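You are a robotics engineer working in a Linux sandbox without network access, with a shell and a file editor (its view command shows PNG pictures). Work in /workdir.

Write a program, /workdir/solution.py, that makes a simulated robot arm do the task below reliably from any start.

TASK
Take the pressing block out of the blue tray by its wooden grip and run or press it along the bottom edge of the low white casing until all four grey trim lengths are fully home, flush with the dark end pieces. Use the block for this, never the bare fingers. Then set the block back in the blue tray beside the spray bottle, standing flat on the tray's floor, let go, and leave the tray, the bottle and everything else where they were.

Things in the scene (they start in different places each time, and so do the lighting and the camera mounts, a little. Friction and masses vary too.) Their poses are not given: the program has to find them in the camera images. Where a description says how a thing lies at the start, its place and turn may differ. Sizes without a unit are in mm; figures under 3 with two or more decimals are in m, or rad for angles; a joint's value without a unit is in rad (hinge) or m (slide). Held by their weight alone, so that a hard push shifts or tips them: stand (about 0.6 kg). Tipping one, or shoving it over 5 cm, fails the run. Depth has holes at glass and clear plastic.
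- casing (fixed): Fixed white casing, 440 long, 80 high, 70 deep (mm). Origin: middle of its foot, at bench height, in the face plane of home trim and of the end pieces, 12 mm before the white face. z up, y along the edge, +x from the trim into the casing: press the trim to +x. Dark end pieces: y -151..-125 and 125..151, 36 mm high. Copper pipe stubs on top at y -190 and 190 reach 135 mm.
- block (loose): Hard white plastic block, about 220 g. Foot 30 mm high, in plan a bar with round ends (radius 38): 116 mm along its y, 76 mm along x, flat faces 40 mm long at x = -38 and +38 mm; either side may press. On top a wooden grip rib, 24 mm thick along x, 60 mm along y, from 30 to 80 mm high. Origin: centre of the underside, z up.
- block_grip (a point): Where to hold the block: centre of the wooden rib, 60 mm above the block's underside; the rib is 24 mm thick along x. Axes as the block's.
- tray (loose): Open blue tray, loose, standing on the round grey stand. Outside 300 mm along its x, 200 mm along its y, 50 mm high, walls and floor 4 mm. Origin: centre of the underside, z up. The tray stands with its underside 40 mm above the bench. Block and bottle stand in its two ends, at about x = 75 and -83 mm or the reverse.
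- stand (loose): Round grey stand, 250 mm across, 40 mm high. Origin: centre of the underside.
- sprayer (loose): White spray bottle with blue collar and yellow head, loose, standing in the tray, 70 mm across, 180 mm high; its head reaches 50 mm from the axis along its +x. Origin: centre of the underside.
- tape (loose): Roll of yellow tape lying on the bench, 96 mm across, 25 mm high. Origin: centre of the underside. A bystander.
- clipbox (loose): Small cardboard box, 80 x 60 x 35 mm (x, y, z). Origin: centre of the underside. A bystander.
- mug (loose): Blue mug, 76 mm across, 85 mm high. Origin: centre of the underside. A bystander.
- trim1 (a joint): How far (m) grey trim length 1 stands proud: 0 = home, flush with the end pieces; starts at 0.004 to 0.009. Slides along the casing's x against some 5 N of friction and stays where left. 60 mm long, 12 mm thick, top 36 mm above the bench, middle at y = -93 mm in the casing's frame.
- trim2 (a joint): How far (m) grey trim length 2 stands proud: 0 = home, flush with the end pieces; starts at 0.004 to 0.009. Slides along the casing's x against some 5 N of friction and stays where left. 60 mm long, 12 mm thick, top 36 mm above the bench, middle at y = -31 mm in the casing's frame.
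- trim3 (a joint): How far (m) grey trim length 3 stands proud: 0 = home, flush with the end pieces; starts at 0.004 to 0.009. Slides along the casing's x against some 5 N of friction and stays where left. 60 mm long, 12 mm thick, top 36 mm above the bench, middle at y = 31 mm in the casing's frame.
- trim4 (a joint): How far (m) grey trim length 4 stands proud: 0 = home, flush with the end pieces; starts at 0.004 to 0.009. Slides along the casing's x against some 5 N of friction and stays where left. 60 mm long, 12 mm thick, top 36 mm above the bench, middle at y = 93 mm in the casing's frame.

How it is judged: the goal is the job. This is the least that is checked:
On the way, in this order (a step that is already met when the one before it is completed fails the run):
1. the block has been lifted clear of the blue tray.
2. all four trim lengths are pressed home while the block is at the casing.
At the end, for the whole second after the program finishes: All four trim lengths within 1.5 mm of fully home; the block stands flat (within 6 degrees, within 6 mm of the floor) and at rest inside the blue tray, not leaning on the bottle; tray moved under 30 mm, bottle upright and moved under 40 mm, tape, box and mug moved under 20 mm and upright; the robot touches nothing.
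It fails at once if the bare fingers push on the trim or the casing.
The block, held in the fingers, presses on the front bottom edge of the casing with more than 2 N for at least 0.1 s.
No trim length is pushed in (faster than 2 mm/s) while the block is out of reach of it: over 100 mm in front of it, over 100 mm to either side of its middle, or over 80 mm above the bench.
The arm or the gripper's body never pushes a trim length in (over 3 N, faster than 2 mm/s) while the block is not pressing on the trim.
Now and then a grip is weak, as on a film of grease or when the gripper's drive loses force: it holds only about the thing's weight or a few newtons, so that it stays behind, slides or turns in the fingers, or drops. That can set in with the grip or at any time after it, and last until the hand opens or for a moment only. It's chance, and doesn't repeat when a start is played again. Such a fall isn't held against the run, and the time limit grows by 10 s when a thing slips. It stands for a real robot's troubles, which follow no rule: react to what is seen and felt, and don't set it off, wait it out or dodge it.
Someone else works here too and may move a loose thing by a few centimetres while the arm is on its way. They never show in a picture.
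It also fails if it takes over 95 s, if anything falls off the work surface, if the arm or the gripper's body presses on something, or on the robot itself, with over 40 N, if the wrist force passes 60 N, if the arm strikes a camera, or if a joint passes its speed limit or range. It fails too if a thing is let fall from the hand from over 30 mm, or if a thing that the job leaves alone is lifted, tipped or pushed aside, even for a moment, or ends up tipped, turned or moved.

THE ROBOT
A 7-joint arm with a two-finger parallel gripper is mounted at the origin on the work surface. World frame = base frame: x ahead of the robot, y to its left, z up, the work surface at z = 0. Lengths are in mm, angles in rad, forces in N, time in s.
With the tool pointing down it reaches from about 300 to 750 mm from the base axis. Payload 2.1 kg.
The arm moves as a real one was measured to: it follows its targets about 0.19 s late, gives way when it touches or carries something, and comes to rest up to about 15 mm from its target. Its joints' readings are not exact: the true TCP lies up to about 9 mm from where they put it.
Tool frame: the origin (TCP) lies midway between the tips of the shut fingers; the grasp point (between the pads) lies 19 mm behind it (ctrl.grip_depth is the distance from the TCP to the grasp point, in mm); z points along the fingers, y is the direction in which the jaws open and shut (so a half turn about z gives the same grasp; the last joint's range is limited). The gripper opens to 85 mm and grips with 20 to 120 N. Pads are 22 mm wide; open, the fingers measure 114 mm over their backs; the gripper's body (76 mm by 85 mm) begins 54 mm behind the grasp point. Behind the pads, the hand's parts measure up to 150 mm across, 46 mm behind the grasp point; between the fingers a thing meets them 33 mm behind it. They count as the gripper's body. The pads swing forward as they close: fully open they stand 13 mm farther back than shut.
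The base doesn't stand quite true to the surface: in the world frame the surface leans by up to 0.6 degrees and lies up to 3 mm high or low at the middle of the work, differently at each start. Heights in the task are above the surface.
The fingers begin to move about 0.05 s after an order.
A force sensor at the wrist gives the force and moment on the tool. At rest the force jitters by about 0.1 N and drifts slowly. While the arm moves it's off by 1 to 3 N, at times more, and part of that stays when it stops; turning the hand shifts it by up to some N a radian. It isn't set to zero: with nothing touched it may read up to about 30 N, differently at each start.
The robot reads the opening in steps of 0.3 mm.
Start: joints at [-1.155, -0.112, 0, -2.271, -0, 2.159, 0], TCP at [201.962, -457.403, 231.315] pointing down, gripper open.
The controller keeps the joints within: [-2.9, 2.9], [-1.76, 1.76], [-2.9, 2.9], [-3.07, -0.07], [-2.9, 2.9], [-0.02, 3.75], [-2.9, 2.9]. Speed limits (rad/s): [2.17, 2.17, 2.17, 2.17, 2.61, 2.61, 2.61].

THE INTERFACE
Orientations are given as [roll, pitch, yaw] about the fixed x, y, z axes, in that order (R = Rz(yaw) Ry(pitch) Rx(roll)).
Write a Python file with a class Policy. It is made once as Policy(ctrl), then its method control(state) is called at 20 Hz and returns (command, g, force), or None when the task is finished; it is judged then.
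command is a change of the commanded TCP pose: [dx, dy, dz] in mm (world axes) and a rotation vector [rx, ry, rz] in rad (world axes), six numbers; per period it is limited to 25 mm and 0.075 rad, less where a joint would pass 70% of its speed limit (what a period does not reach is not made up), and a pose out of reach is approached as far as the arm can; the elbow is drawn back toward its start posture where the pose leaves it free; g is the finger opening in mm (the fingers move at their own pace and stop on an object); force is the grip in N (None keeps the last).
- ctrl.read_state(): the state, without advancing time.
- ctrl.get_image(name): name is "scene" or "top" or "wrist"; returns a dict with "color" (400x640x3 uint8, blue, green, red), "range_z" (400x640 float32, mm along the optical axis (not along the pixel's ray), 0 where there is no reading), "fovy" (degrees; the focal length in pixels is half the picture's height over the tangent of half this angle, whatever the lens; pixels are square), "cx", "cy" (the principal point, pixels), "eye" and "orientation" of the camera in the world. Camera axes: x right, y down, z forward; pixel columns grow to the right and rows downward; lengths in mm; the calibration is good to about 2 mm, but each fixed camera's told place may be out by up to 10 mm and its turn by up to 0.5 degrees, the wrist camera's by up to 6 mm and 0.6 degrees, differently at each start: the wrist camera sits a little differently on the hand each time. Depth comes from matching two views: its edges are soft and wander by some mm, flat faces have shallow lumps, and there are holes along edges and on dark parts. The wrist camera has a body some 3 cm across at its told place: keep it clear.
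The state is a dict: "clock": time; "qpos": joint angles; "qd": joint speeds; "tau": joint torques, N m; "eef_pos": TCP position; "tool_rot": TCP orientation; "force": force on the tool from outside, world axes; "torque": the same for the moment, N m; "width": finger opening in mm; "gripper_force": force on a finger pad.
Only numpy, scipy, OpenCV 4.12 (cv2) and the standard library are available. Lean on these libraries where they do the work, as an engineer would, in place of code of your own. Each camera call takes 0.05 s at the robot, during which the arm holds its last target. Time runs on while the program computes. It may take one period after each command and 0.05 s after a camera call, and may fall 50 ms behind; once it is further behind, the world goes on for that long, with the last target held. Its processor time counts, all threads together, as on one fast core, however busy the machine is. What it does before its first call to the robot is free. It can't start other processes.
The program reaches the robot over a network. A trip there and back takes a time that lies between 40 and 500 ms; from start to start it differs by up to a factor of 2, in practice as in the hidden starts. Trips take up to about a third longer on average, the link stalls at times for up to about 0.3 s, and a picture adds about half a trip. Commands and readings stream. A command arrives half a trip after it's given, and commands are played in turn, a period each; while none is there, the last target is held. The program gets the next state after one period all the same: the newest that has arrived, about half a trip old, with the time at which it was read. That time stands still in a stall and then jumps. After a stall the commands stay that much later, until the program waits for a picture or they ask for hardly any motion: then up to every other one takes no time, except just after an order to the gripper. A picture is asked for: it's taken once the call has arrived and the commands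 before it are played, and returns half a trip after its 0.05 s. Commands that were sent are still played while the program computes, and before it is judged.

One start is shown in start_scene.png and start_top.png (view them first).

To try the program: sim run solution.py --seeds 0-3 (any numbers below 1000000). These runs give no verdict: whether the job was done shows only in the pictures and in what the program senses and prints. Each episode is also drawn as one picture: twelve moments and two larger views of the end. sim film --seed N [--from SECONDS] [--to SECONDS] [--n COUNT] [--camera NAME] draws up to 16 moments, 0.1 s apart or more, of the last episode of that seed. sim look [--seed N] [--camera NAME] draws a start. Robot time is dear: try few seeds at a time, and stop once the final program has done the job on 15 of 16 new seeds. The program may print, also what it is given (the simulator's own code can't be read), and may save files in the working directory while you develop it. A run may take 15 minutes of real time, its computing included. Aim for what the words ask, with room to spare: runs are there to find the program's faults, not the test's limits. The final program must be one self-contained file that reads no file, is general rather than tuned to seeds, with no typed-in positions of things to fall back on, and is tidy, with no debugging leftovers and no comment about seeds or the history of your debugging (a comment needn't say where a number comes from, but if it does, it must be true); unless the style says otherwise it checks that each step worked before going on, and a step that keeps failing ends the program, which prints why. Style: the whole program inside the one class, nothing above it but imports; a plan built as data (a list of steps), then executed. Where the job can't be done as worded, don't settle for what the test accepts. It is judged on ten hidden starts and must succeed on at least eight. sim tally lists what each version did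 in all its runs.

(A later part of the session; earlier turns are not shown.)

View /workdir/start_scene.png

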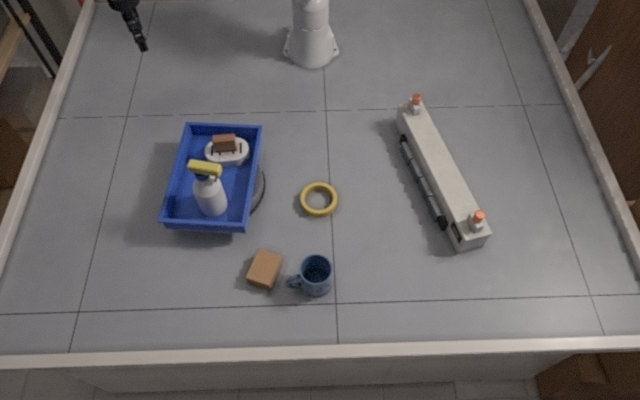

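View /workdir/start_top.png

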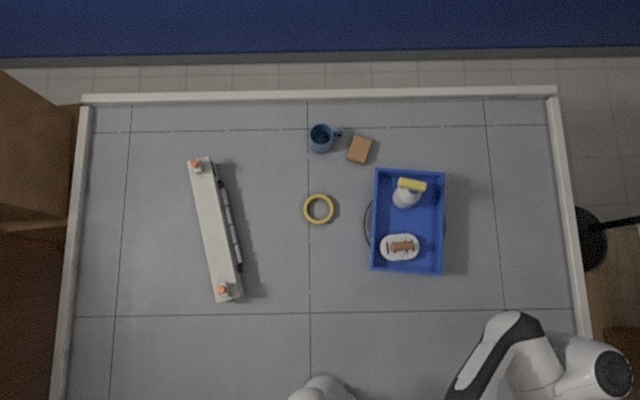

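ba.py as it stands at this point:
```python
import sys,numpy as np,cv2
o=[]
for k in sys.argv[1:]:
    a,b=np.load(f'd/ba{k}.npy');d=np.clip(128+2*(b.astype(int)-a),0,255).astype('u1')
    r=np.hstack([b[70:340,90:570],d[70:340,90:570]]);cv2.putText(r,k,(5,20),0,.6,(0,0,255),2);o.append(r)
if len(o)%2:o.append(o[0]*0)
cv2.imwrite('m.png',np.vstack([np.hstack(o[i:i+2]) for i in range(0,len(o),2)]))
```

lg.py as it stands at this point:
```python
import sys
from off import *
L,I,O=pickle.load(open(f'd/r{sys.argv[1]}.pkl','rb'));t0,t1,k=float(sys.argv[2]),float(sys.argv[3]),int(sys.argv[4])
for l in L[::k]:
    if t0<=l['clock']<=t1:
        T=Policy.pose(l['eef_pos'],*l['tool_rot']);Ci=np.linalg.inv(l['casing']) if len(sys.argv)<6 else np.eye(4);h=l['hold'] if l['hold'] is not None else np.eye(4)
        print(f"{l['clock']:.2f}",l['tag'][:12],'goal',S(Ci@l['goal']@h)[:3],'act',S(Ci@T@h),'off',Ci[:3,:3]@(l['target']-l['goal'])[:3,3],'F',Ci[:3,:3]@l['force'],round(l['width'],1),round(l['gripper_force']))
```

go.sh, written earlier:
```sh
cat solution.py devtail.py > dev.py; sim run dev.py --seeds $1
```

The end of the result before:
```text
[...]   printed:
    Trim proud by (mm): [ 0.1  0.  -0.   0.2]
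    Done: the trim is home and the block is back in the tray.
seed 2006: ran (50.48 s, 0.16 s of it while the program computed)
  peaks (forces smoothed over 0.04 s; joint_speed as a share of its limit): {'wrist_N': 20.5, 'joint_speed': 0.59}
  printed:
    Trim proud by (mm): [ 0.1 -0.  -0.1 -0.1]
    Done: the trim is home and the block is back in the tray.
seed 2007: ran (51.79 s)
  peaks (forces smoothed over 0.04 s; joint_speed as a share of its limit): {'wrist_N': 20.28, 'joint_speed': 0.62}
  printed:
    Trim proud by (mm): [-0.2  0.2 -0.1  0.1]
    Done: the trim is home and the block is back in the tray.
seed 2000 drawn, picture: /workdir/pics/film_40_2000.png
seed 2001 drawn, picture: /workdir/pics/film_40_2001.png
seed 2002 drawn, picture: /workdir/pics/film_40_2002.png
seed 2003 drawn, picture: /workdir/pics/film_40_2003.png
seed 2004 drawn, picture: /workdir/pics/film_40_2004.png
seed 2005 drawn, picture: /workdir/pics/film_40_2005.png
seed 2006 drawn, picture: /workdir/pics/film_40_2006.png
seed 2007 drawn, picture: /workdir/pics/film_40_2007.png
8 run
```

```bash
cd /workdir; sim run solution.py --seeds 2008-2015 | tee f2.txt | grep -v drawn
cat > sheet.py <<'E'
import cv2,numpy as np,sys
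o=[]
for f in [l.split()[-1] for l in open(sys.argv[1]) if 'drawn' in l]:
    a=cv2.imread(f);s=a[:225,:300].astype(int);e=a[450:675,900:1200];d=np.clip(128+2*(e-s),0,255).astype('u1')
    r=np.hstack([cv2.resize(d[50:190,50:270],(424,270)),cv2.resize(e[50:190,50:270],(424,270))[:,:],cv2.resize(a[675:,:600],(360,270))]);cv2.putText(r,f[-8:-4],(5,20),0,.6,(0,0,255),2);o.append(cv2.resize(r,None,fx=.8,fy=.8))
cv2.imwrite(sys.argv[2],np.vstack([np.hstack(o[i:i+2]) for i in range(0,len(o),2)]))
E
python3 sheet.py f1.txt m.png; python3 sheet.py f2.txt m2.png
```

View /workdir/m.png

View /workdir/m2.png

```text
seed 2008: ran (48.91 s, 0.12 s of it while the program computed)
  peaks (forces smoothed over 0.04 s; joint_speed as a share of its limit): {'wrist_N': 20.67, 'joint_speed': 0.41}
  printed:
    Trim proud by (mm): [ 0.1 -0.7 -0.  -0.1]
    Done: the trim is home and the block is back in the tray.
seed 2009: ran (49.28 s, 0.17 s of it while the program computed)
  peaks (forces smoothed over 0.04 s; joint_speed as a share of its limit): {'wrist_N': 20.49, 'joint_speed': 0.45}
  printed:
    Trim proud by (mm): [ 0.1  0.2 -0.2 -0.4]
    Done: the trim is home and the block is back in the tray.
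seed 2010: ran (47.9 s, 0.07 s of it while the program computed)
  peaks (forces smoothed over 0.04 s; joint_speed as a share of its limit): {'wrist_N': 20.68, 'joint_speed': 0.49}
  printed:
    Trim proud by (mm): [ 0.2 -0.1  0.2  0.1]
    Done: the trim is home and the block is back in the tray.
seed 2011: ran (48.42 s, 0.1 s of it while the program computed)
  peaks (forces smoothed over 0.04 s; joint_speed as a share of its limit): {'wrist_N': 20.88, 'joint_speed': 0.56}
  printed:
    Trim proud by (mm): [-0.  -0.2  0.1  0. ]
    Done: the trim is home and the block is back in the tray.
seed 2012: ran (50.61 s, 0.55 s of it while the program computed)
  peaks (forces smoothed over 0.04 s; joint_speed as a share of its limit): {'wrist_N': 20.9, 'joint_speed': 0.53}
  printed:
    Trim proud by (mm): [-0.2  0.1 -0.  -0.3]
    Done: the trim is home and the block is back in the tray.
seed 2013: ran (52.0 s, 0.72 s of it while the program computed)
  peaks (forces smoothed over 0.04 s; joint_speed as a share of its limit): {'wrist_N': 20.17, 'joint_speed': 0.48}
  printed:
    Trim proud by (mm): [ 0.2 -0.2  0.1  0. ]
    Done: the trim is home and the block is back in the tray.
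seed 2014: ran (50.42 s, 0.07 s of it while the program computed)
  peaks (forces smoothed over 0.04 s; joint_speed as a share of its limit): {'wrist_N': 20.72, 'joint_speed': 0.36}
  printed:
    Trim proud by (mm): [-0.1  0.4  0.4 -0. ]
    Done: the trim is home and the block is back in the tray.
seed 2015: ran (54.37 s, 0.23 s of it while the program computed)
  peaks (forces smoothed over 0.04 s; joint_speed as a share of its limit): {'wrist_N': 21.23, 'joint_speed': 0.4}
  printed:
    Trim proud by (mm): [ 0.5  0.1  0.1 -0.1]
    45.2 s, put the block back: met 55 N on the way
    Done: the trim is home and the block is back in the tray.
8 run
```

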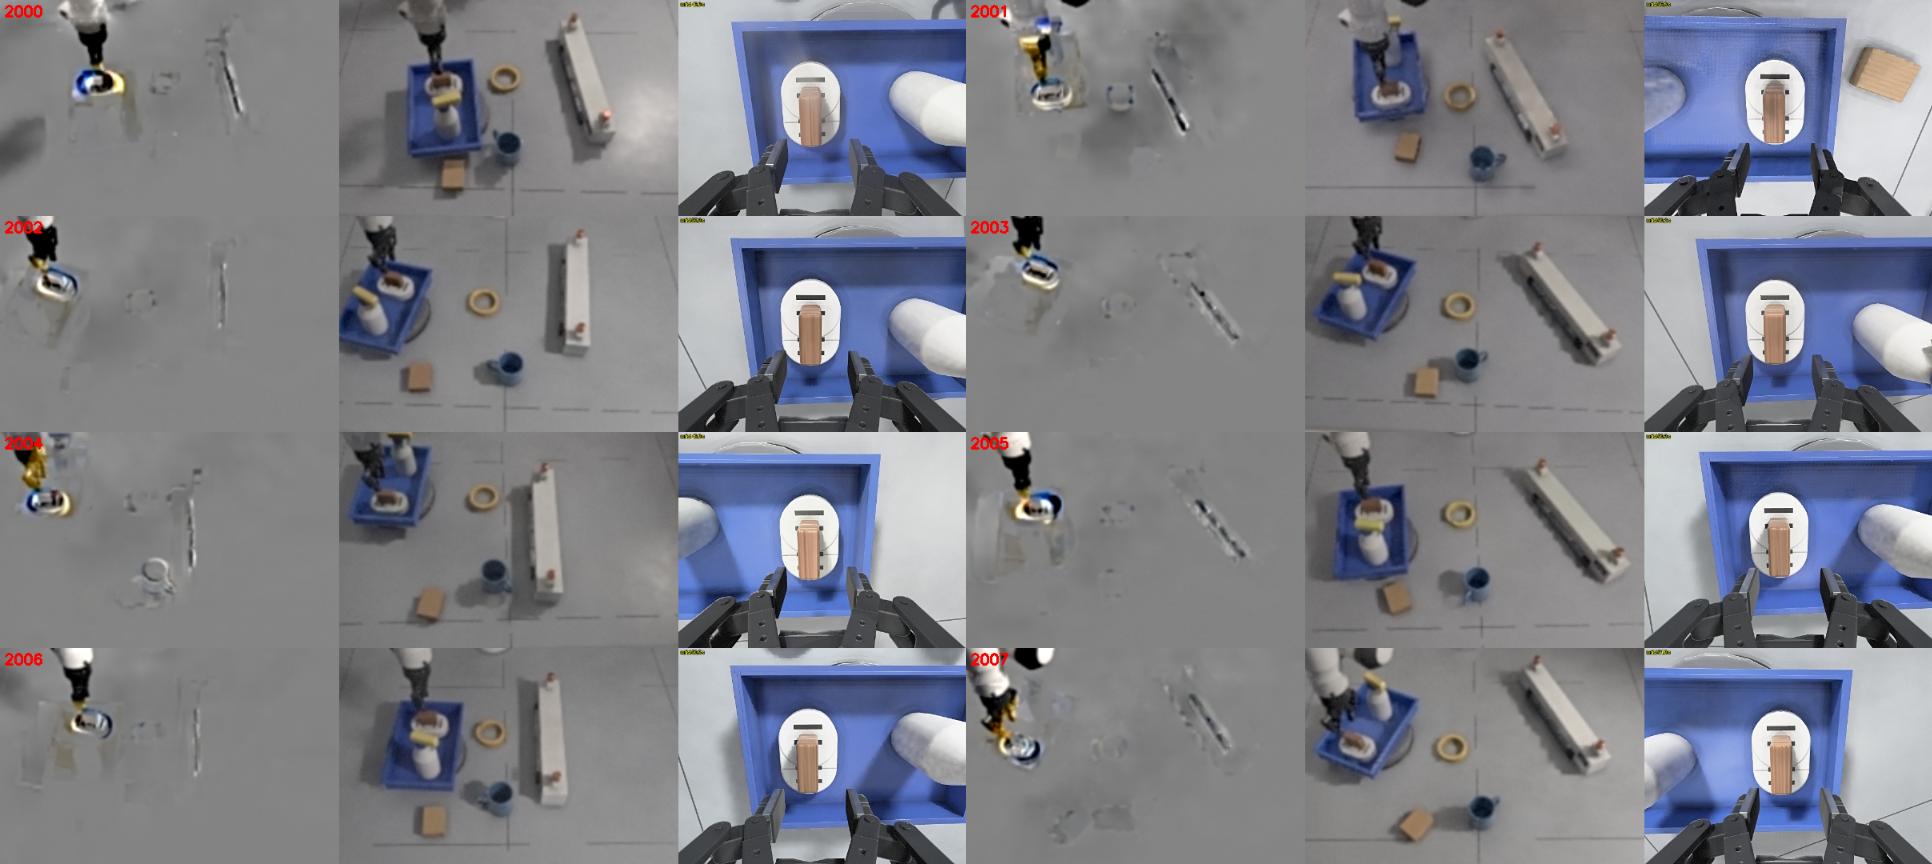

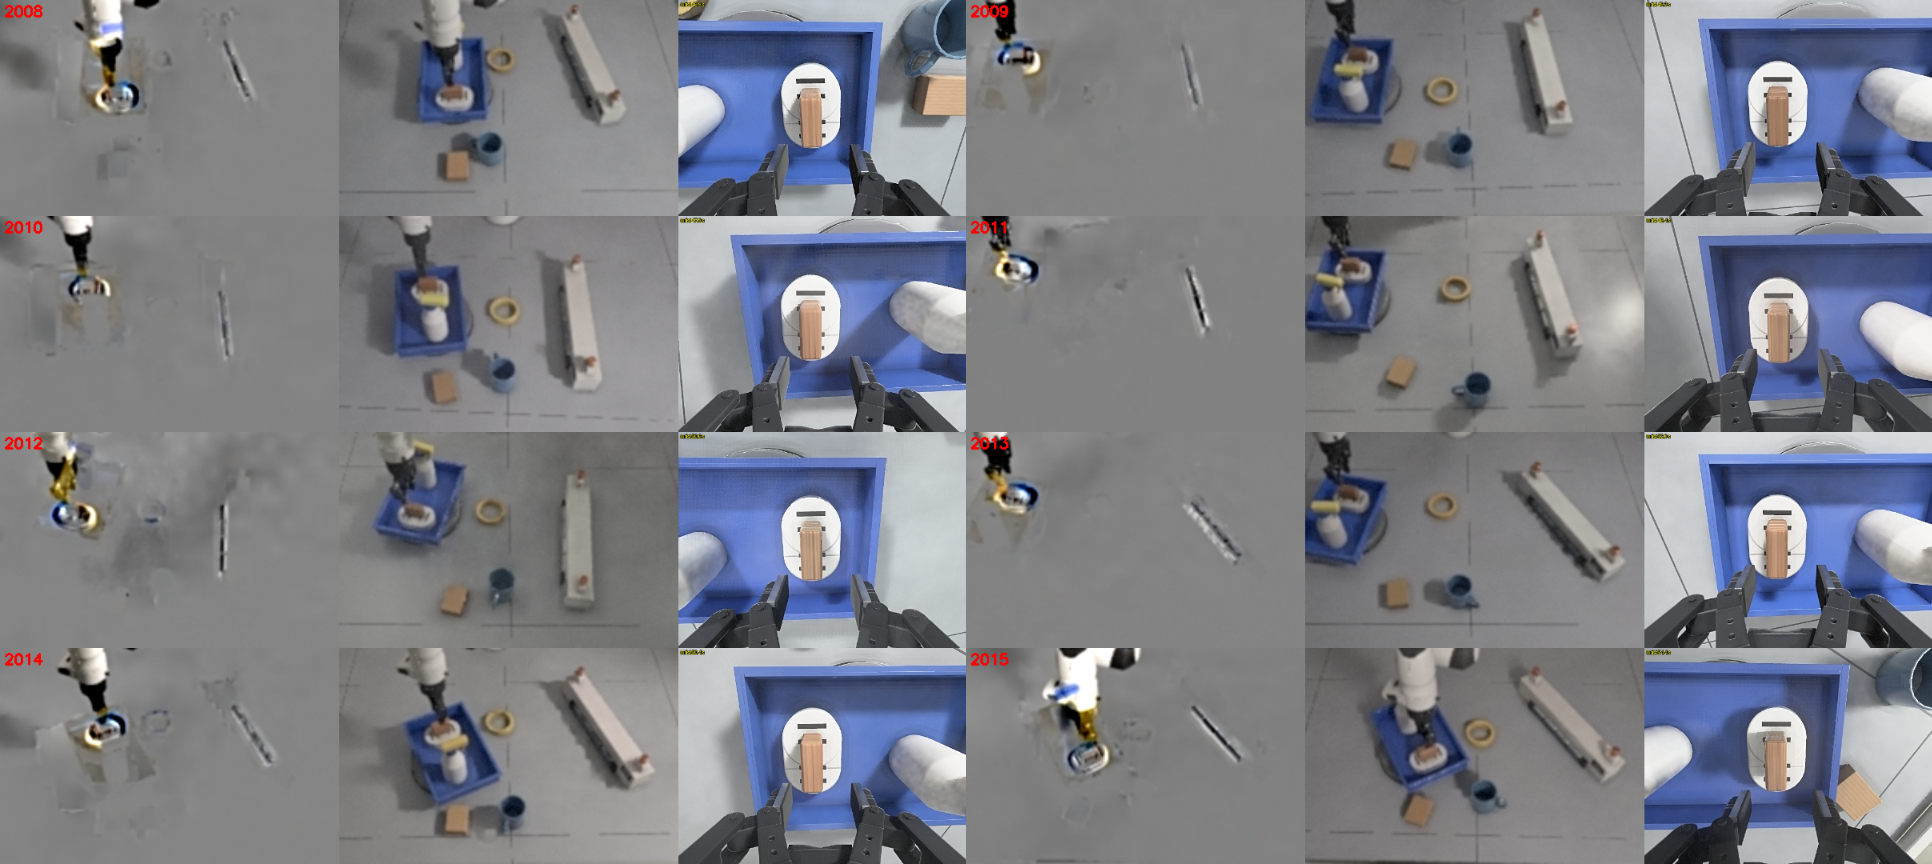

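```bash
cd /workdir; sim film --seed 2015 --from 43 --to 46.5 --n 12 --camera wrist; sim film --seed 2004 --from 27 --to 39 --n 16 --camera scene; sh go.sh 2015,2004 | tee out.txt;python3 ba.py $(grep LOG out.txt | awk '{print $2}')
```

```text
picture: /workdir/pics/part_1_2015.png
picture: /workdir/pics/part_2_2004.png
seed 2015: ran (50.52 s, 0.53 s of it while the program computed)
  peaks (forces smoothed over 0.04 s; joint_speed as a share of its limit): {'wrist_N': 20.6, 'joint_speed': 0.4}
  printed:
    Trim proud by (mm): [ 0.1 -0.1  0.2 -0. ]
    Done: the trim is home and the block is back in the tray.
    LOG 370600 0.2 0.7 11.8 15.2 22.8 27.9 32.3 36.7 39.2
seed 2004: ran (46.97 s)
  peaks (forces smoothed over 0.04 s; joint_speed as a share of its limit): {'wrist_N': 20.14, 'joint_speed': 0.4}
  printed:
     choose 3 [-38.  93.  12.   0.   0.   0.] 7.8 16
     choose 0 [-38. -79.  12.   0.   0.   0.] 7.8 16
    Trim proud by (mm): [-0.5  0.2  0.2 -0. ]
    Done: the trim is home and the block is back in the tray.
    LOG 373824 0.2 0.5 10.2 13.3 20.6 25.6 30.0 34.4 36.4
seed 2004 drawn, picture: /workdir/pics/film_50_2004.png
seed 2015 drawn, picture: /workdir/pics/film_50_2015.png
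2 run
```

View /workdir/pics/part_1_2015.png

View /workdir/pics/part_2_2004.png

View /workdir/m.png

```bash
cd /workdir; python3 lg.py 370600 42.5 48 2 w | cut -c1-160; python3 lg.py 373824 30 36.4 3
```

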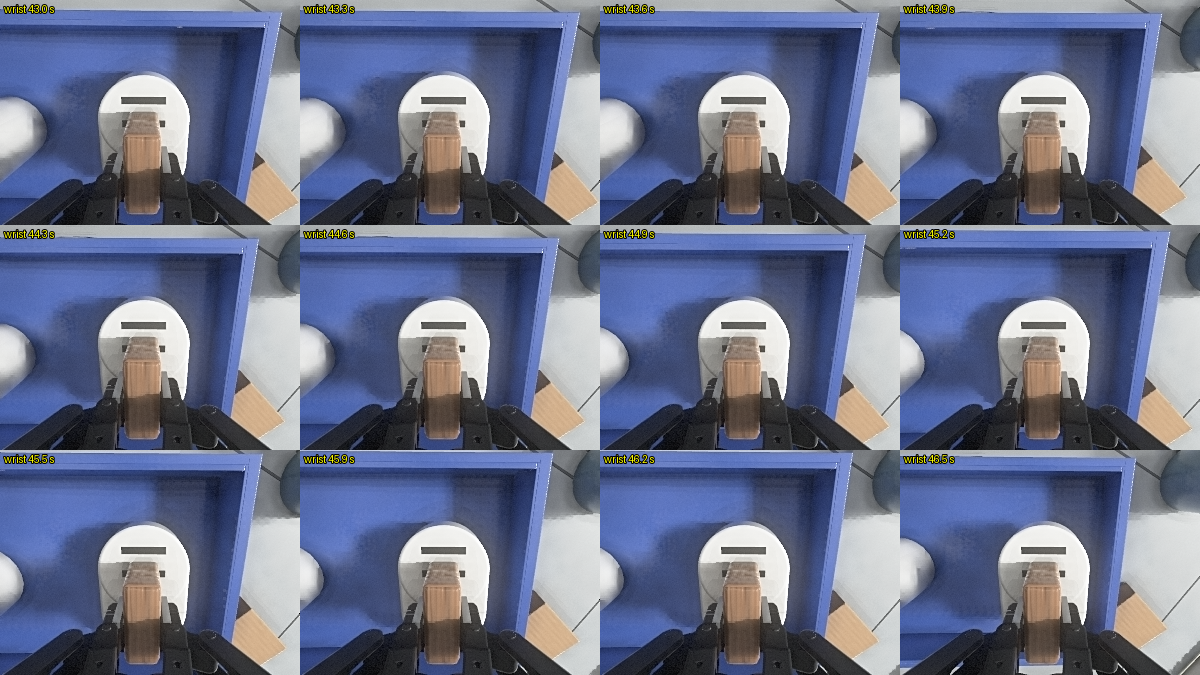

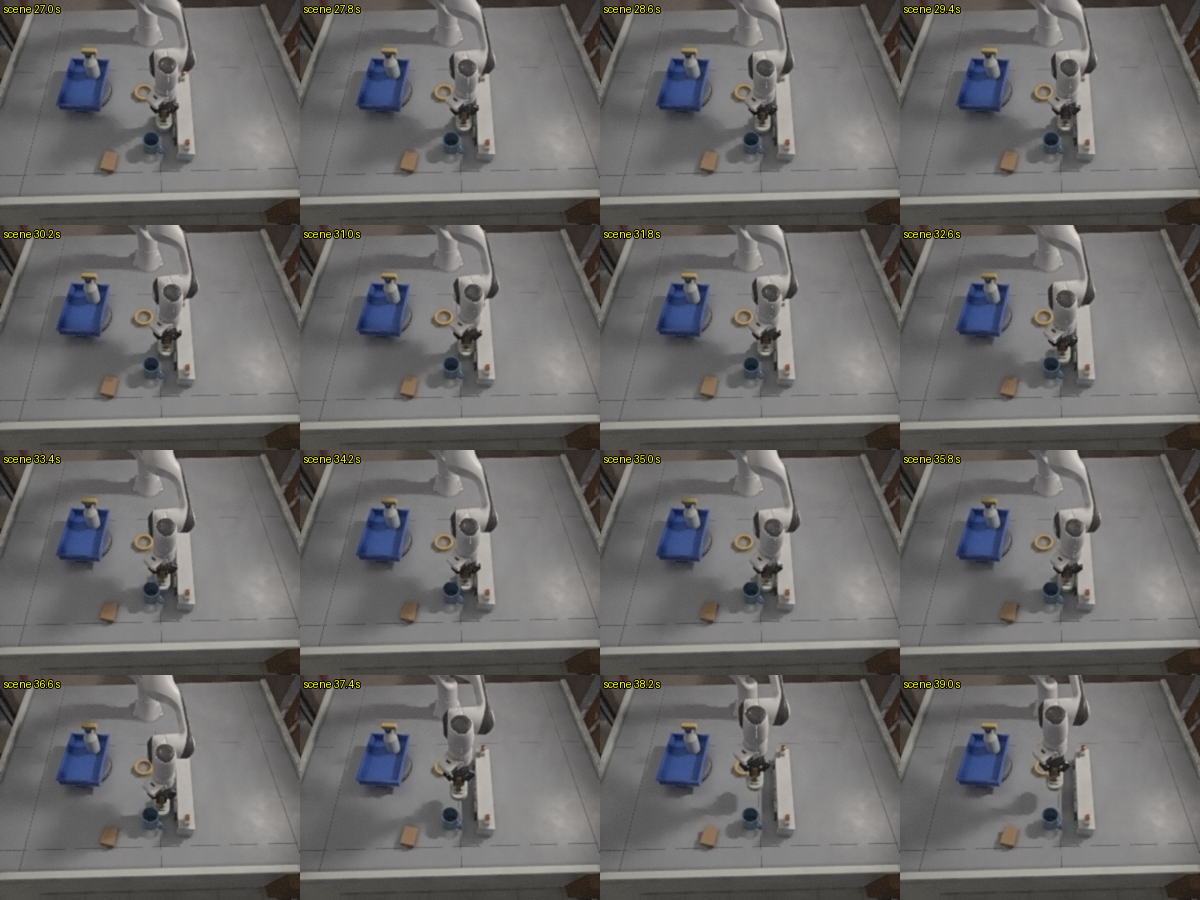

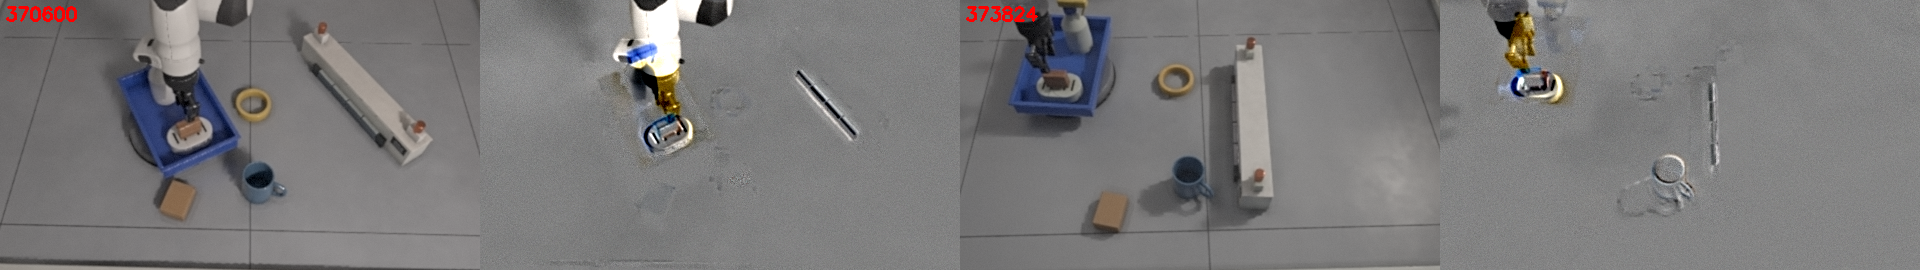

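```text
42.55 put the bloc goal [ 629.5 -123.3  112.4] act [ 619.1 -132.6  123.6    2.2   -0.4 -150.7] off [0.1 0.1 6.4] F [-3.  -0.7 -8.7] 22.8 99
42.65 put the bloc goal [ 629.5 -123.3   99.4] act [ 619.1 -132.6  123.6    2.2   -0.4 -150.7] off [0.1 0.1 6.4] F [-3.  -0.7 -8.6] 22.8 99
42.75 put the bloc goal [ 629.5 -123.3   85.6] act [ 619.2 -132.   123.4    2.2   -0.3 -150.6] off [0.1 0.1 6.4] F [-3.4 -1.3 -7.8] 22.8 99
42.85 put the bloc goal [ 629.5 -123.3   73.6] act [ 618.7 -130.4  121.1    2.    -0.4 -150.5] off [0.1 0.1 6.4] F [-3.3 -0.8 -7.6] 22.8 99
42.94 put the bloc goal [ 629.5 -123.3   66.2] act [ 617.  -129.   115.3    1.6   -0.8 -150.5] off [0.1 0.1 6.4] F [-3.2 -0.3 -7.3] 22.8 99
43.05 put the bloc goal [ 629.5 -123.3   65.2] act [ 615.4 -128.4  103.9    1.2   -1.3 -150.4] off [0.1 0.1 6.4] F [-3.2 -1.2 -8.6] 22.8 99
43.15 put the bloc goal [ 629.5 -123.3   65.2] act [ 615.7 -128.9   90.3    1.1   -1.4 -150.4] off [0.1 0.1 6.4] F [-3.1 -0.2 -7.1] 22.8 99
43.24 put the bloc goal [ 629.5 -123.3   65.2] act [ 615.6 -129.3   77.7    1.1   -1.6 -150.4] off [0.1 0.1 6.4] F [-2.7 -0.9 -8.6] 22.8 99
43.34 put the bloc goal [ 629.5 -123.3   65.2] act [ 615.3 -129.5   67.6    1.    -1.8 -150.3] off [0.1 0.1 6.4] F [-3.3 -0.7 -9.2] 22.8 99
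43.45 put the bloc goal [ 629.5 -123.3   65.2] act [ 615.3 -129.3   63.1    0.8   -1.8 -150.3] off [0.1 0.1 6.4] F [-3.  -0.8 -9.3] 22.8 99
43.54 put the bloc goal [ 629.5 -123.3   65.2] act [ 615.7 -129.    62.9    0.8   -1.7 -150.4] off [0.1 0.1 6.4] F [-3.  -0.9 -8.2] 22.8 99
43.98 put the bloc goal [ 629.5 -123.3   65.2] act [ 616.1 -127.6   62.3    0.4   -1.6 -150.5] off [0.1 0.1 6.4] F [-3.2 -0.8 -8.2] 22.8 99
44.08 put the bloc goal [ 629.5 -123.3   65.2] act [ 616.1 -127.6   62.3    0.4   -1.5 -150.5] off [8.3 3.2 8.3] F [-3.4 -0.8 -8.1] 22.8 99
44.17 put the bloc goal [ 629.5 -123.3   65.2] act [ 616.1 -127.5   62.3    0.3   -1.5 -150.5] off [12.4  4.8  9.3] F [-3.4 -0.8 -8.1] 22.8 99
44.27 put the bloc goal [ 629.5 -123.3   65.2] act [ 616.7 -127.5   62.4    0.4   -1.5 -150.5] off [12.4  4.8  9.3] F [-3.6 -0.8 -7.8] 22.8 99
44.38 put the bloc goal [ 629.5 -123.3   65.2] act [ 619.6 -127.1   63.1    0.8   -1.1 -150.6] off [12.4  4.8  9.3] F [-3.5 -0.9 -8.5] 22.8 99
44.48 put the bloc goal [ 629.5 -123.3   65.2] act [ 624.4 -125.2   64.4    1.3   -0.6 -150.7] off [12.4  4.8  9.3] F [-3.1 -1.  -8.4] 22.8 99
44.58 put the bloc goal [ 629.5 -123.3   65.2] act [ 627.  -122.8   65.4    1.5   -0.4 -150.7] off [12.4  4.8  9.3] F [-3.  -0.7 -8.6] 22.8 99
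44.67 put the bloc goal [ 629.5 -123.3   65.2] act [ 627.9 -121.6   65.8    1.5   -0.3 -150.7] off [12.4  4.8  9.3] F [-3.1 -0.9 -8.7] 22.8 99
44.77 put the bloc goal [ 629.5 -123.3   64.9] act [ 628.  -121.7   65.8    1.6   -0.3 -150.7] off [12.4  4.8  9.3] F [-3.2 -0.8 -8.8] 22.8 99
44.86 put the bloc goal [ 629.5 -123.3   62.5] act [ 627.9 -122.1   65.8    1.6   -0.3 -150.8] off [12.4  4.8  9.3] F [-3.2 -0.9 -8.6] 22.8 99
44.98 put the bloc goal [ 629.5 -123.3   58.5] act [ 627.7 -122.7   65.7    1.6   -0.3 -150.8] off [12.4  4.8  9.3] F [-3.3 -1.  -8.5] 22.8 99
45.08 put the bloc goal [ 629.5 -123.3   53.7] act [ 627.7 -122.8   65.6    1.6   -0.3 -150.8] off [12.4  4.8  9.3] F [-3.3 -0.9 -8.7] 22.8 99
45.17 put the bloc goal [ 629.5 -123.3   48.9] act [ 627.8 -122.9   65.6    1.6   -0.3 -150.8] off [12.4  4.8  9.3] F [-3.2 -0.9 -8.4] 22.8 99
45.27 put the bloc goal [ 629.5 -123.3   44.9] act [ 628.1 -122.7   65.5    1.6   -0.3 -150.8] off [12.4  4.8  9.3] F [-2.9 -1.  -8.1] 22.8 99
45.38 put the bloc goal [ 629.5 -123.3   42.5] act [ 628.7 -122.7   64.2    1.6   -0.2 -150.8] off [12.4  4.8  9.3] F [-3.  -0.9 -7.6] 22.8 99
45.48 put the bloc goal [ 629.5 -123.3   42.2] act [ 629.2 -122.8   60.5    1.7   -0.2 -150.8] off [12.4  4.8  9.3] F [-3.7 -1.  -8.4] 22.8 99
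45.57 put the bloc goal [ 629.5 -123.3   42.2] act [ 629.5 -123.    56.4    1.7   -0.2 -150.8] off [12.4  4.8  9.3] F [-3.3 -1.  -8.3] 22.8 99
45.67 put the bloc goal [ 629.5 -123.3   42.2] act [ 629.5 -123.1   51.4    1.6   -0.2 -150.8] off [12.4  4.8  9.3] F [-3.2 -0.9 -8.6] 22.8 99
45.77 put the bloc goal [ 629.5 -123.3   42.2] act [ 630.1 -123.2   50.6    1.7   -0.2 -150.8] off [12.4  4.8  9.3] F [-3.6 -1.5 -3.5] 22.8 100
45.88 put the bloc goal [ 629.5 -123.3   42.2] act [ 630.1 -123.3   50.6    1.7   -0.2 -150.8] off [12.4  4.8  9.3] F [-3.9 -1.  -3.4] 22.8 100
45.98 put the bloc goal [ 629.5 -123.3   42.2] act [ 630.1 -123.3   50.5    1.7   -0.2 -150.8] off [12.4  4.8  9.3] F [-3.8 -1.  -2.8] 22.8 100
46.07 put the bloc goal [ 629.5 -123.3   44.7] act [ 630.1 -123.3   50.5    1.7   -0.2 -150.8] off [12.4  4.8  9.3] F [-3.9 -1.1 -2.4] 22.8 100
46.17 put the bloc goal [ 629.5 -123.3   45.6] act [ 630.2 -123.3   50.6    1.7   -0.2 -150.8] off [12.4  4.8  9.3] F [-4.  -1.  -2.4] 22.8 100
46.27 put the bloc goal [ 629.5 -123.3   45.6] act [ 630.1 -123.3   50.5    1.7   -0.2 -150.8] off [12.4  4.8  9.3] F [-4.  -1.  -2.4] 22.8 100
46.38 put the bloc goal [ 629.5 -123.3   45.6] act [ 630.2 -123.3   50.6    1.7   -0.2 -150.8] off [12.4  4.8  9.3] F [-4.3 -0.8 -3.5] 22.8 100
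46.48 put the bloc goal [ 629.5 -123.3   45.6] act [ 630.2 -123.3   50.6    1.7   -0.2 -150.8] off [12.4  4.8  9.3] F [-4.2 -0.8 -3.9] 22.8 100
46.58 put the bloc goal [ 629.5 -123.3   45.6] act [ 630.2 -123.3   50.6    1.7   -0.2 -150.8] off [12.4  4.8  9.3] F [-4.1 -0.8 -3.8] 22.8 100
46.67 put the bloc goal [ 629.5 -123.3   45.6] act [ 630.2 -123.2   50.6    1.7   -0.2 -150.8] off [12.4  4.8  9.3] F [-4.2 -0.9 -3.8] 22.8 100
46.77 put the bloc goal [ 631.6 -122.    89. ] act [ 632.  -121.9   94.  -179.9   -2.   -60.8] off [12.4  4.8  9.3] F [-4.1 -0.8 -3.8] 22.8 100
46.88 put the bloc goal [ 631.6 -122.    89. ] act [ 632.  -121.9   94.  -179.9   -2.   -60.8] off [12.4  4.8  9.3] F [-4.1 -0.9 -3.9] 22.8 100
46.97 put the bloc goal [ 631.6 -122.    89. ] act [ 632.  -121.9   94.  -179.9   -2.   -60.8] off [12.4  4.8  9.3] F [-2.9 -1.2 -6.3] 25.2 0
47.07 put the bloc goal [ 631.6 -122.    89. ] act [ 632.3 -121.9   94.1 -179.9   -2.   -60.8] off [12.4  4.8  9.3] F [-3.4 -1.  -5.9] 39.8 0
47.17 put the bloc goal [ 631.6 -122.    89. ] act [ 632.5 -121.9   94.1 -179.9   -2.   -60.8] off [12.4  4.8  9.3] F [-3.5 -1.1 -5.6] 50.0 0
47.27 put the bloc goal [ 631.5 -121.9   92.6] act [ 632.5 -121.9   94.1 -179.9   -2.   -60.8] off [12.4  4.8  9.3] F [-3.4 -1.1 -5.7] 50.0 0
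47.38 put the bloc goal [ 631.4 -121.6  102.2] act [ 632.5 -121.9   94.1 -179.9   -2.   -60.8] off [12.4  4.8  9.3] F [-3.4 -1.  -5.7] 50.0 0
47.48 put the bloc goal [ 631.3 -121.2  115.9] act [ 632.5 -121.9   94.1 -179.9   -2.   -60.8] off [12.4  4.8  9.3] F [-3.5 -1.  -5.7] 50.0 0
47.58 put the bloc goal [ 631.1 -120.8  131.4] act [ 632.5 -121.9   94.1 -179.9   -2.   -60.8] off [12.4  4.8  9.3] F [-3.6 -1.1 -5.9] 50.0 0
47.66 put the bloc goal [ 630.9 -120.4  147. ] act [ 633.3 -122.1   95.3 -179.8   -2.1  -60.8] off [12.4  4.8  9.3] F [-3.6 -1.  -6.6] 50.0 0
47.77 put the bloc goal [ 630.8 -120.   160.7] act [ 636.6 -122.3  101.9 -179.3   -2.5  -60.8] off [12.4  4.8  9.3] F [-3.  -1.5 -6.9] 50.0 0
47.88 put the bloc goal [ 630.6 -119.7  170.3] act [ 638.9 -122.2  113.2 -178.9   -2.8  -60.8] off [12.4  4.8  9.3] F [-3.2 -1.3 -7.2] 50.0 0
47.98 put the bloc goal [ 630.6 -119.6  173.9] act [ 639.9 -121.7  128.8 -178.8   -2.8  -60.7] off [12.4  4.8  9.3] F [-3.7 -1.  -6.4] 50.0 0
30.01 press trim 1 goal [-54. -31.  19.] act [ -38.8  -29.    12.5   -0.9   -1.1 -179.9] off [ 0.6 -3.2  5.1] F [ 3.   0.3 -0.4] 23.1 99
30.17 press trim 1 goal [-54.  -34.2  18.5] act [ -45.8  -30.4   12.8   -0.9   -0.6 -179.8] off [ 0.6 -3.2  5.1] F [ 3.7  0.2 -0.9] 23.1 99
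30.31 press trim 1 goal [-54.  -49.7  16.3] act [ -56.1  -32.1   13.6   -0.8   -0.6 -179.9] off [ 0.6 -3.2  5.1] F [ 2.6 -0.2 -0.3] 23.1 99
30.46 press trim 1 goal [-54.  -72.2  13. ] act [ -60.   -33.3   14.2   -0.7   -0.5 -179.9] off [ 0.6 -3.2  5.1] F [ 2.4  0.2 -1. ] 23.1 99
30.62 press trim 1 goal [-54. -79.  12.] act [ -59.2  -40.2   17.6   -0.2   -0.5 -179.9] off [ 0.6 -3.2  5.1] F [ 3.2  1.2 -1.1] 23.1 99
30.76 press trim 1 goal [-54. -79.  12.] act [ -57.8  -55.3   20.     0.1   -0.5 -179.8] off [ 0.6 -3.2  5.1] F [3.4 0.2 0.6] 23.1 99
30.92 press trim 1 goal [-54. -79.  12.] act [ -57.3  -72.7   17.4    0.3   -0.5 -179.8] off [ 0.6 -3.2  5.1] F [ 3.3 -1.5 -0.5] 23.1 99
31.07 press trim 1 goal [-54. -79.  12.] act [ -57.8  -78.3   12.5    0.2   -0.5 -179.9] off [ 0.6 -3.2  5.1] F [ 2.6 -0.2 -0.8] 23.1 99
31.22 press trim 1 goal [-54. -79.  12.] act [ -57.8  -79.    10.9    0.1   -0.5 -179.9] off [ 0.6 -3.2  5.1] F [ 3.2 -0.1 -0.7] 23.1 99
31.61 press trim 1 goal [-53.8 -79.   12. ] act [ -56.6  -79.5   11.9    0.1   -0.5 -180. ] off [ 0.5 -3.2  5.1] F [ 2.9 -0.1 -0.4] 23.1 99
31.76 press trim 1 goal [-50.7 -79.   11.9] act [ -56.6  -79.5   11.9    0.1   -0.5 -180. ] off [ 0.5 -3.2  5.1] F [ 2.9  0.  -0.5] 23.1 99
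31.91 press trim 1 goal [-44.7 -79.   11.6] act [ -57.   -79.6   11.9    0.1   -0.5 -179.9] off [ 0.5 -3.2  5.1] F [ 2.9  0.  -0.6] 23.1 99
32.06 press trim 1 goal [-36.6 -79.   11.3] act [ -56.6  -79.5   11.9    0.1   -0.5 -179.9] off [ 0.5 -3.2  5.1] F [ 2.6 -0.1 -0.9] 23.1 99
32.21 press trim 1 goal [-26.9 -79.   10.9] act [ -53.4  -79.3   12.     0.1   -0.4 -179.7] off [ 0.5 -3.2  5.1] F [ 2.7  0.1 -1. ] 23.1 99
32.36 press trim 1 goal [-16.7 -79.   10.4] act [ -46.8  -79.1   12.2    0.1   -0.2 -179.2] off [ 0.5 -3.2  5.1] F [ 2.8  0.2 -0.8] 23.1 99
32.51 press trim 1 goal [ -6.5 -79.   10. ] act [ -39.5  -79.    12.2    0.1   -0.1 -179. ] off [ 0.5 -3.2  5.1] F [-2.1  0.   0.3] 23.1 99
32.66 press trim 1 goal [  2.7 -79.    9.6] act [ -37.8  -78.7   12.3   -0.1   -0.1 -179.3] off [ 0.5 -3.2  5.1] F [-5.5  0.   0.3] 23.1 99
32.81 press trim 1 goal [ 10.2 -79.    9.3] act [ -37.4  -78.5   12.4   -0.3   -0.2 -179.7] off [ 0.5 -3.2  5.1] F [-9.   0.6  1.2] 23.1 100
32.96 press trim 1 goal [ 15.3 -79.    9.1] act [ -37.2  -78.3   12.7   -0.4   -0.7 -179.9] off [ 0.5 -3.2  5.1] F [-11.9   1.    2. ] 23.1 100
33.11 press trim 1 goal [ 17.2 -79.    9. ] act [ -37.2  -78.3   13.1   -0.5   -1.2 -179.9] off [ 0.5 -3.2  5.1] F [-14.5   0.8   2.3] 23.1 100
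33.26 press trim 1 goal [ 17.2 -79.    9. ] act [ -37.2  -78.3   13.4   -0.6   -1.6 -179.9] off [ 0.5 -3.2  5.1] F [-15.7   1.4   3.2] 23.1 100
33.41 press trim 1 goal [ 17.2 -79.    9. ] act [ -37.3  -78.4   13.5   -0.7   -1.9 -179.8] off [ 0.5 -3.2  5.1] F [-16.    1.4   2.9] 23.1 100
33.56 press trim 1 goal [ 17.2 -79.    9. ] act [ -37.3  -78.3   13.5   -0.7   -1.9 -179.8] off [ 0.5 -3.2  5.1] F [-15.9   1.6   2.8] 23.1 100
33.71 press trim 1 goal [ 13.3 -79.    9.6] act [ -37.3  -78.3   13.5   -0.7   -1.9 -179.8] off [ 0.5 -3.2  5.1] F [-16.    1.5   2.9] 23.1 100
33.85 press trim 1 goal [ -3.5 -79.   11.9] act [ -37.3  -78.3   13.5   -0.7   -1.9 -179.8] off [ 0.5 -3.2  5.1] F [-15.9   1.5   3. ] 23.1 100
34.01 press trim 1 goal [-26.  -79.   15.1] act [ -37.6  -78.4   13.6   -0.7   -1.9 -179.9] off [ 0.5 -3.2  5.1] F [-12.9   1.5   2.3] 23.1 100
34.16 press trim 1 goal [-45.6 -79.   17.8] act [ -38.2  -78.5   13.6   -0.7   -2.  -179.9] off [ 0.5 -3.2  5.1] F [-5.8  1.9  0.5] 23.1 100
34.30 press trim 1 goal [-54. -79.  19.] act [ -39.   -78.5   13.5   -0.7   -1.7 -180. ] off [ 0.5 -3.2  5.1] F [ 1.7  0.  -0.8] 23.1 99
34.46 check the tr goal [-54.1 -79.1  29.8] act [ -43.5  -79.    13.4   -0.8   -1.  -179.8] off [ 0.5 -3.2  5.1] F [ 3.6  0.4 -0.3] 23.1 99
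34.61 check the tr goal [-54.4 -79.4  55.7] act [ -55.8  -80.5   13.5   -0.9   -0.9 -179.9] off [ 0.5 -3.2  5.1] F [ 2.4 -0.5 -0.6] 23.1 99
34.75 check the tr goal [-54.6 -79.7  83.1] act [ -61.2  -82.6   16.5   -0.6   -0.8 -180. ] off [ 0.5 -3.2  5.1] F [ 2.8 -0.3 -1.8] 23.1 100
34.91 check the tr goal [-59.4 -70.2 103. ] act [ -60.   -84.8   32.    -0.3   -0.7 -179.9] off [ 0.5 -3.2  5.1] F [ 2.6 -0.1 -1.1] 23.1 100
35.06 check the tr goal [-72.2 -43.1 117.4] act [ -59.1  -86.2   60.7   -0.2   -0.6 -179.9] off [ 0.5 -3.2  5.1] F [ 3.2  0.  -0.6] 23.1 100
35.21 check the tr goal [-84.8 -16.3 123.8] act [ -59.8  -85.3   89.5    0.1   -0.5 -179.9] off [ 0.5 -3.2  5.1] F [ 3.5 -1.3  0.3] 23.1 100
35.36 check the tr goal [-90.  -5. 125.] act [ -66.5  -73.9  108.4    0.2   -0.5 -179.9] off [ 0.5 -3.2  5.1] F [ 3.8 -1.6  0.7] 23.1 100
35.51 check the tr goal [-90.  -5. 125.] act [ -80.1  -46.8  117.8   -0.6   -0.5 -179.9] off [ 0.5 -3.2  5.1] F [ 1.8 -0.6  0.2] 23.1 100
35.66 check the tr goal [-90.  -5. 125.] act [ -91.2  -20.3  122.9   -1.5   -0.5 -180. ] off [ 0.5 -3.2  5.1] F [2.1 0.5 0.1] 23.1 100
35.81 check the tr goal [-90.  -5. 125.] act [ -93.6   -8.7  125.1   -1.8   -0.5 -179.9] off [ 0.5 -3.2  5.1] F [ 3.1  0.5 -0.4] 23.1 100
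35.96 check the tr goal [-90.  -5. 125.] act [ -93.7   -6.7  124.3   -1.8   -0.5 -179.9] off [ 0.5 -3.2  5.1] F [ 2.9 -0.  -0.6] 23.1 100
36.11 put the bloc goal [-89.4  -5.2 125.2] act [ -93.1   -6.6  123.8   -1.7   -0.1 -179.7] off [ 0.5 -2.9  5.1] F [ 2.9  0.2 -0.4] 23.1 100
```

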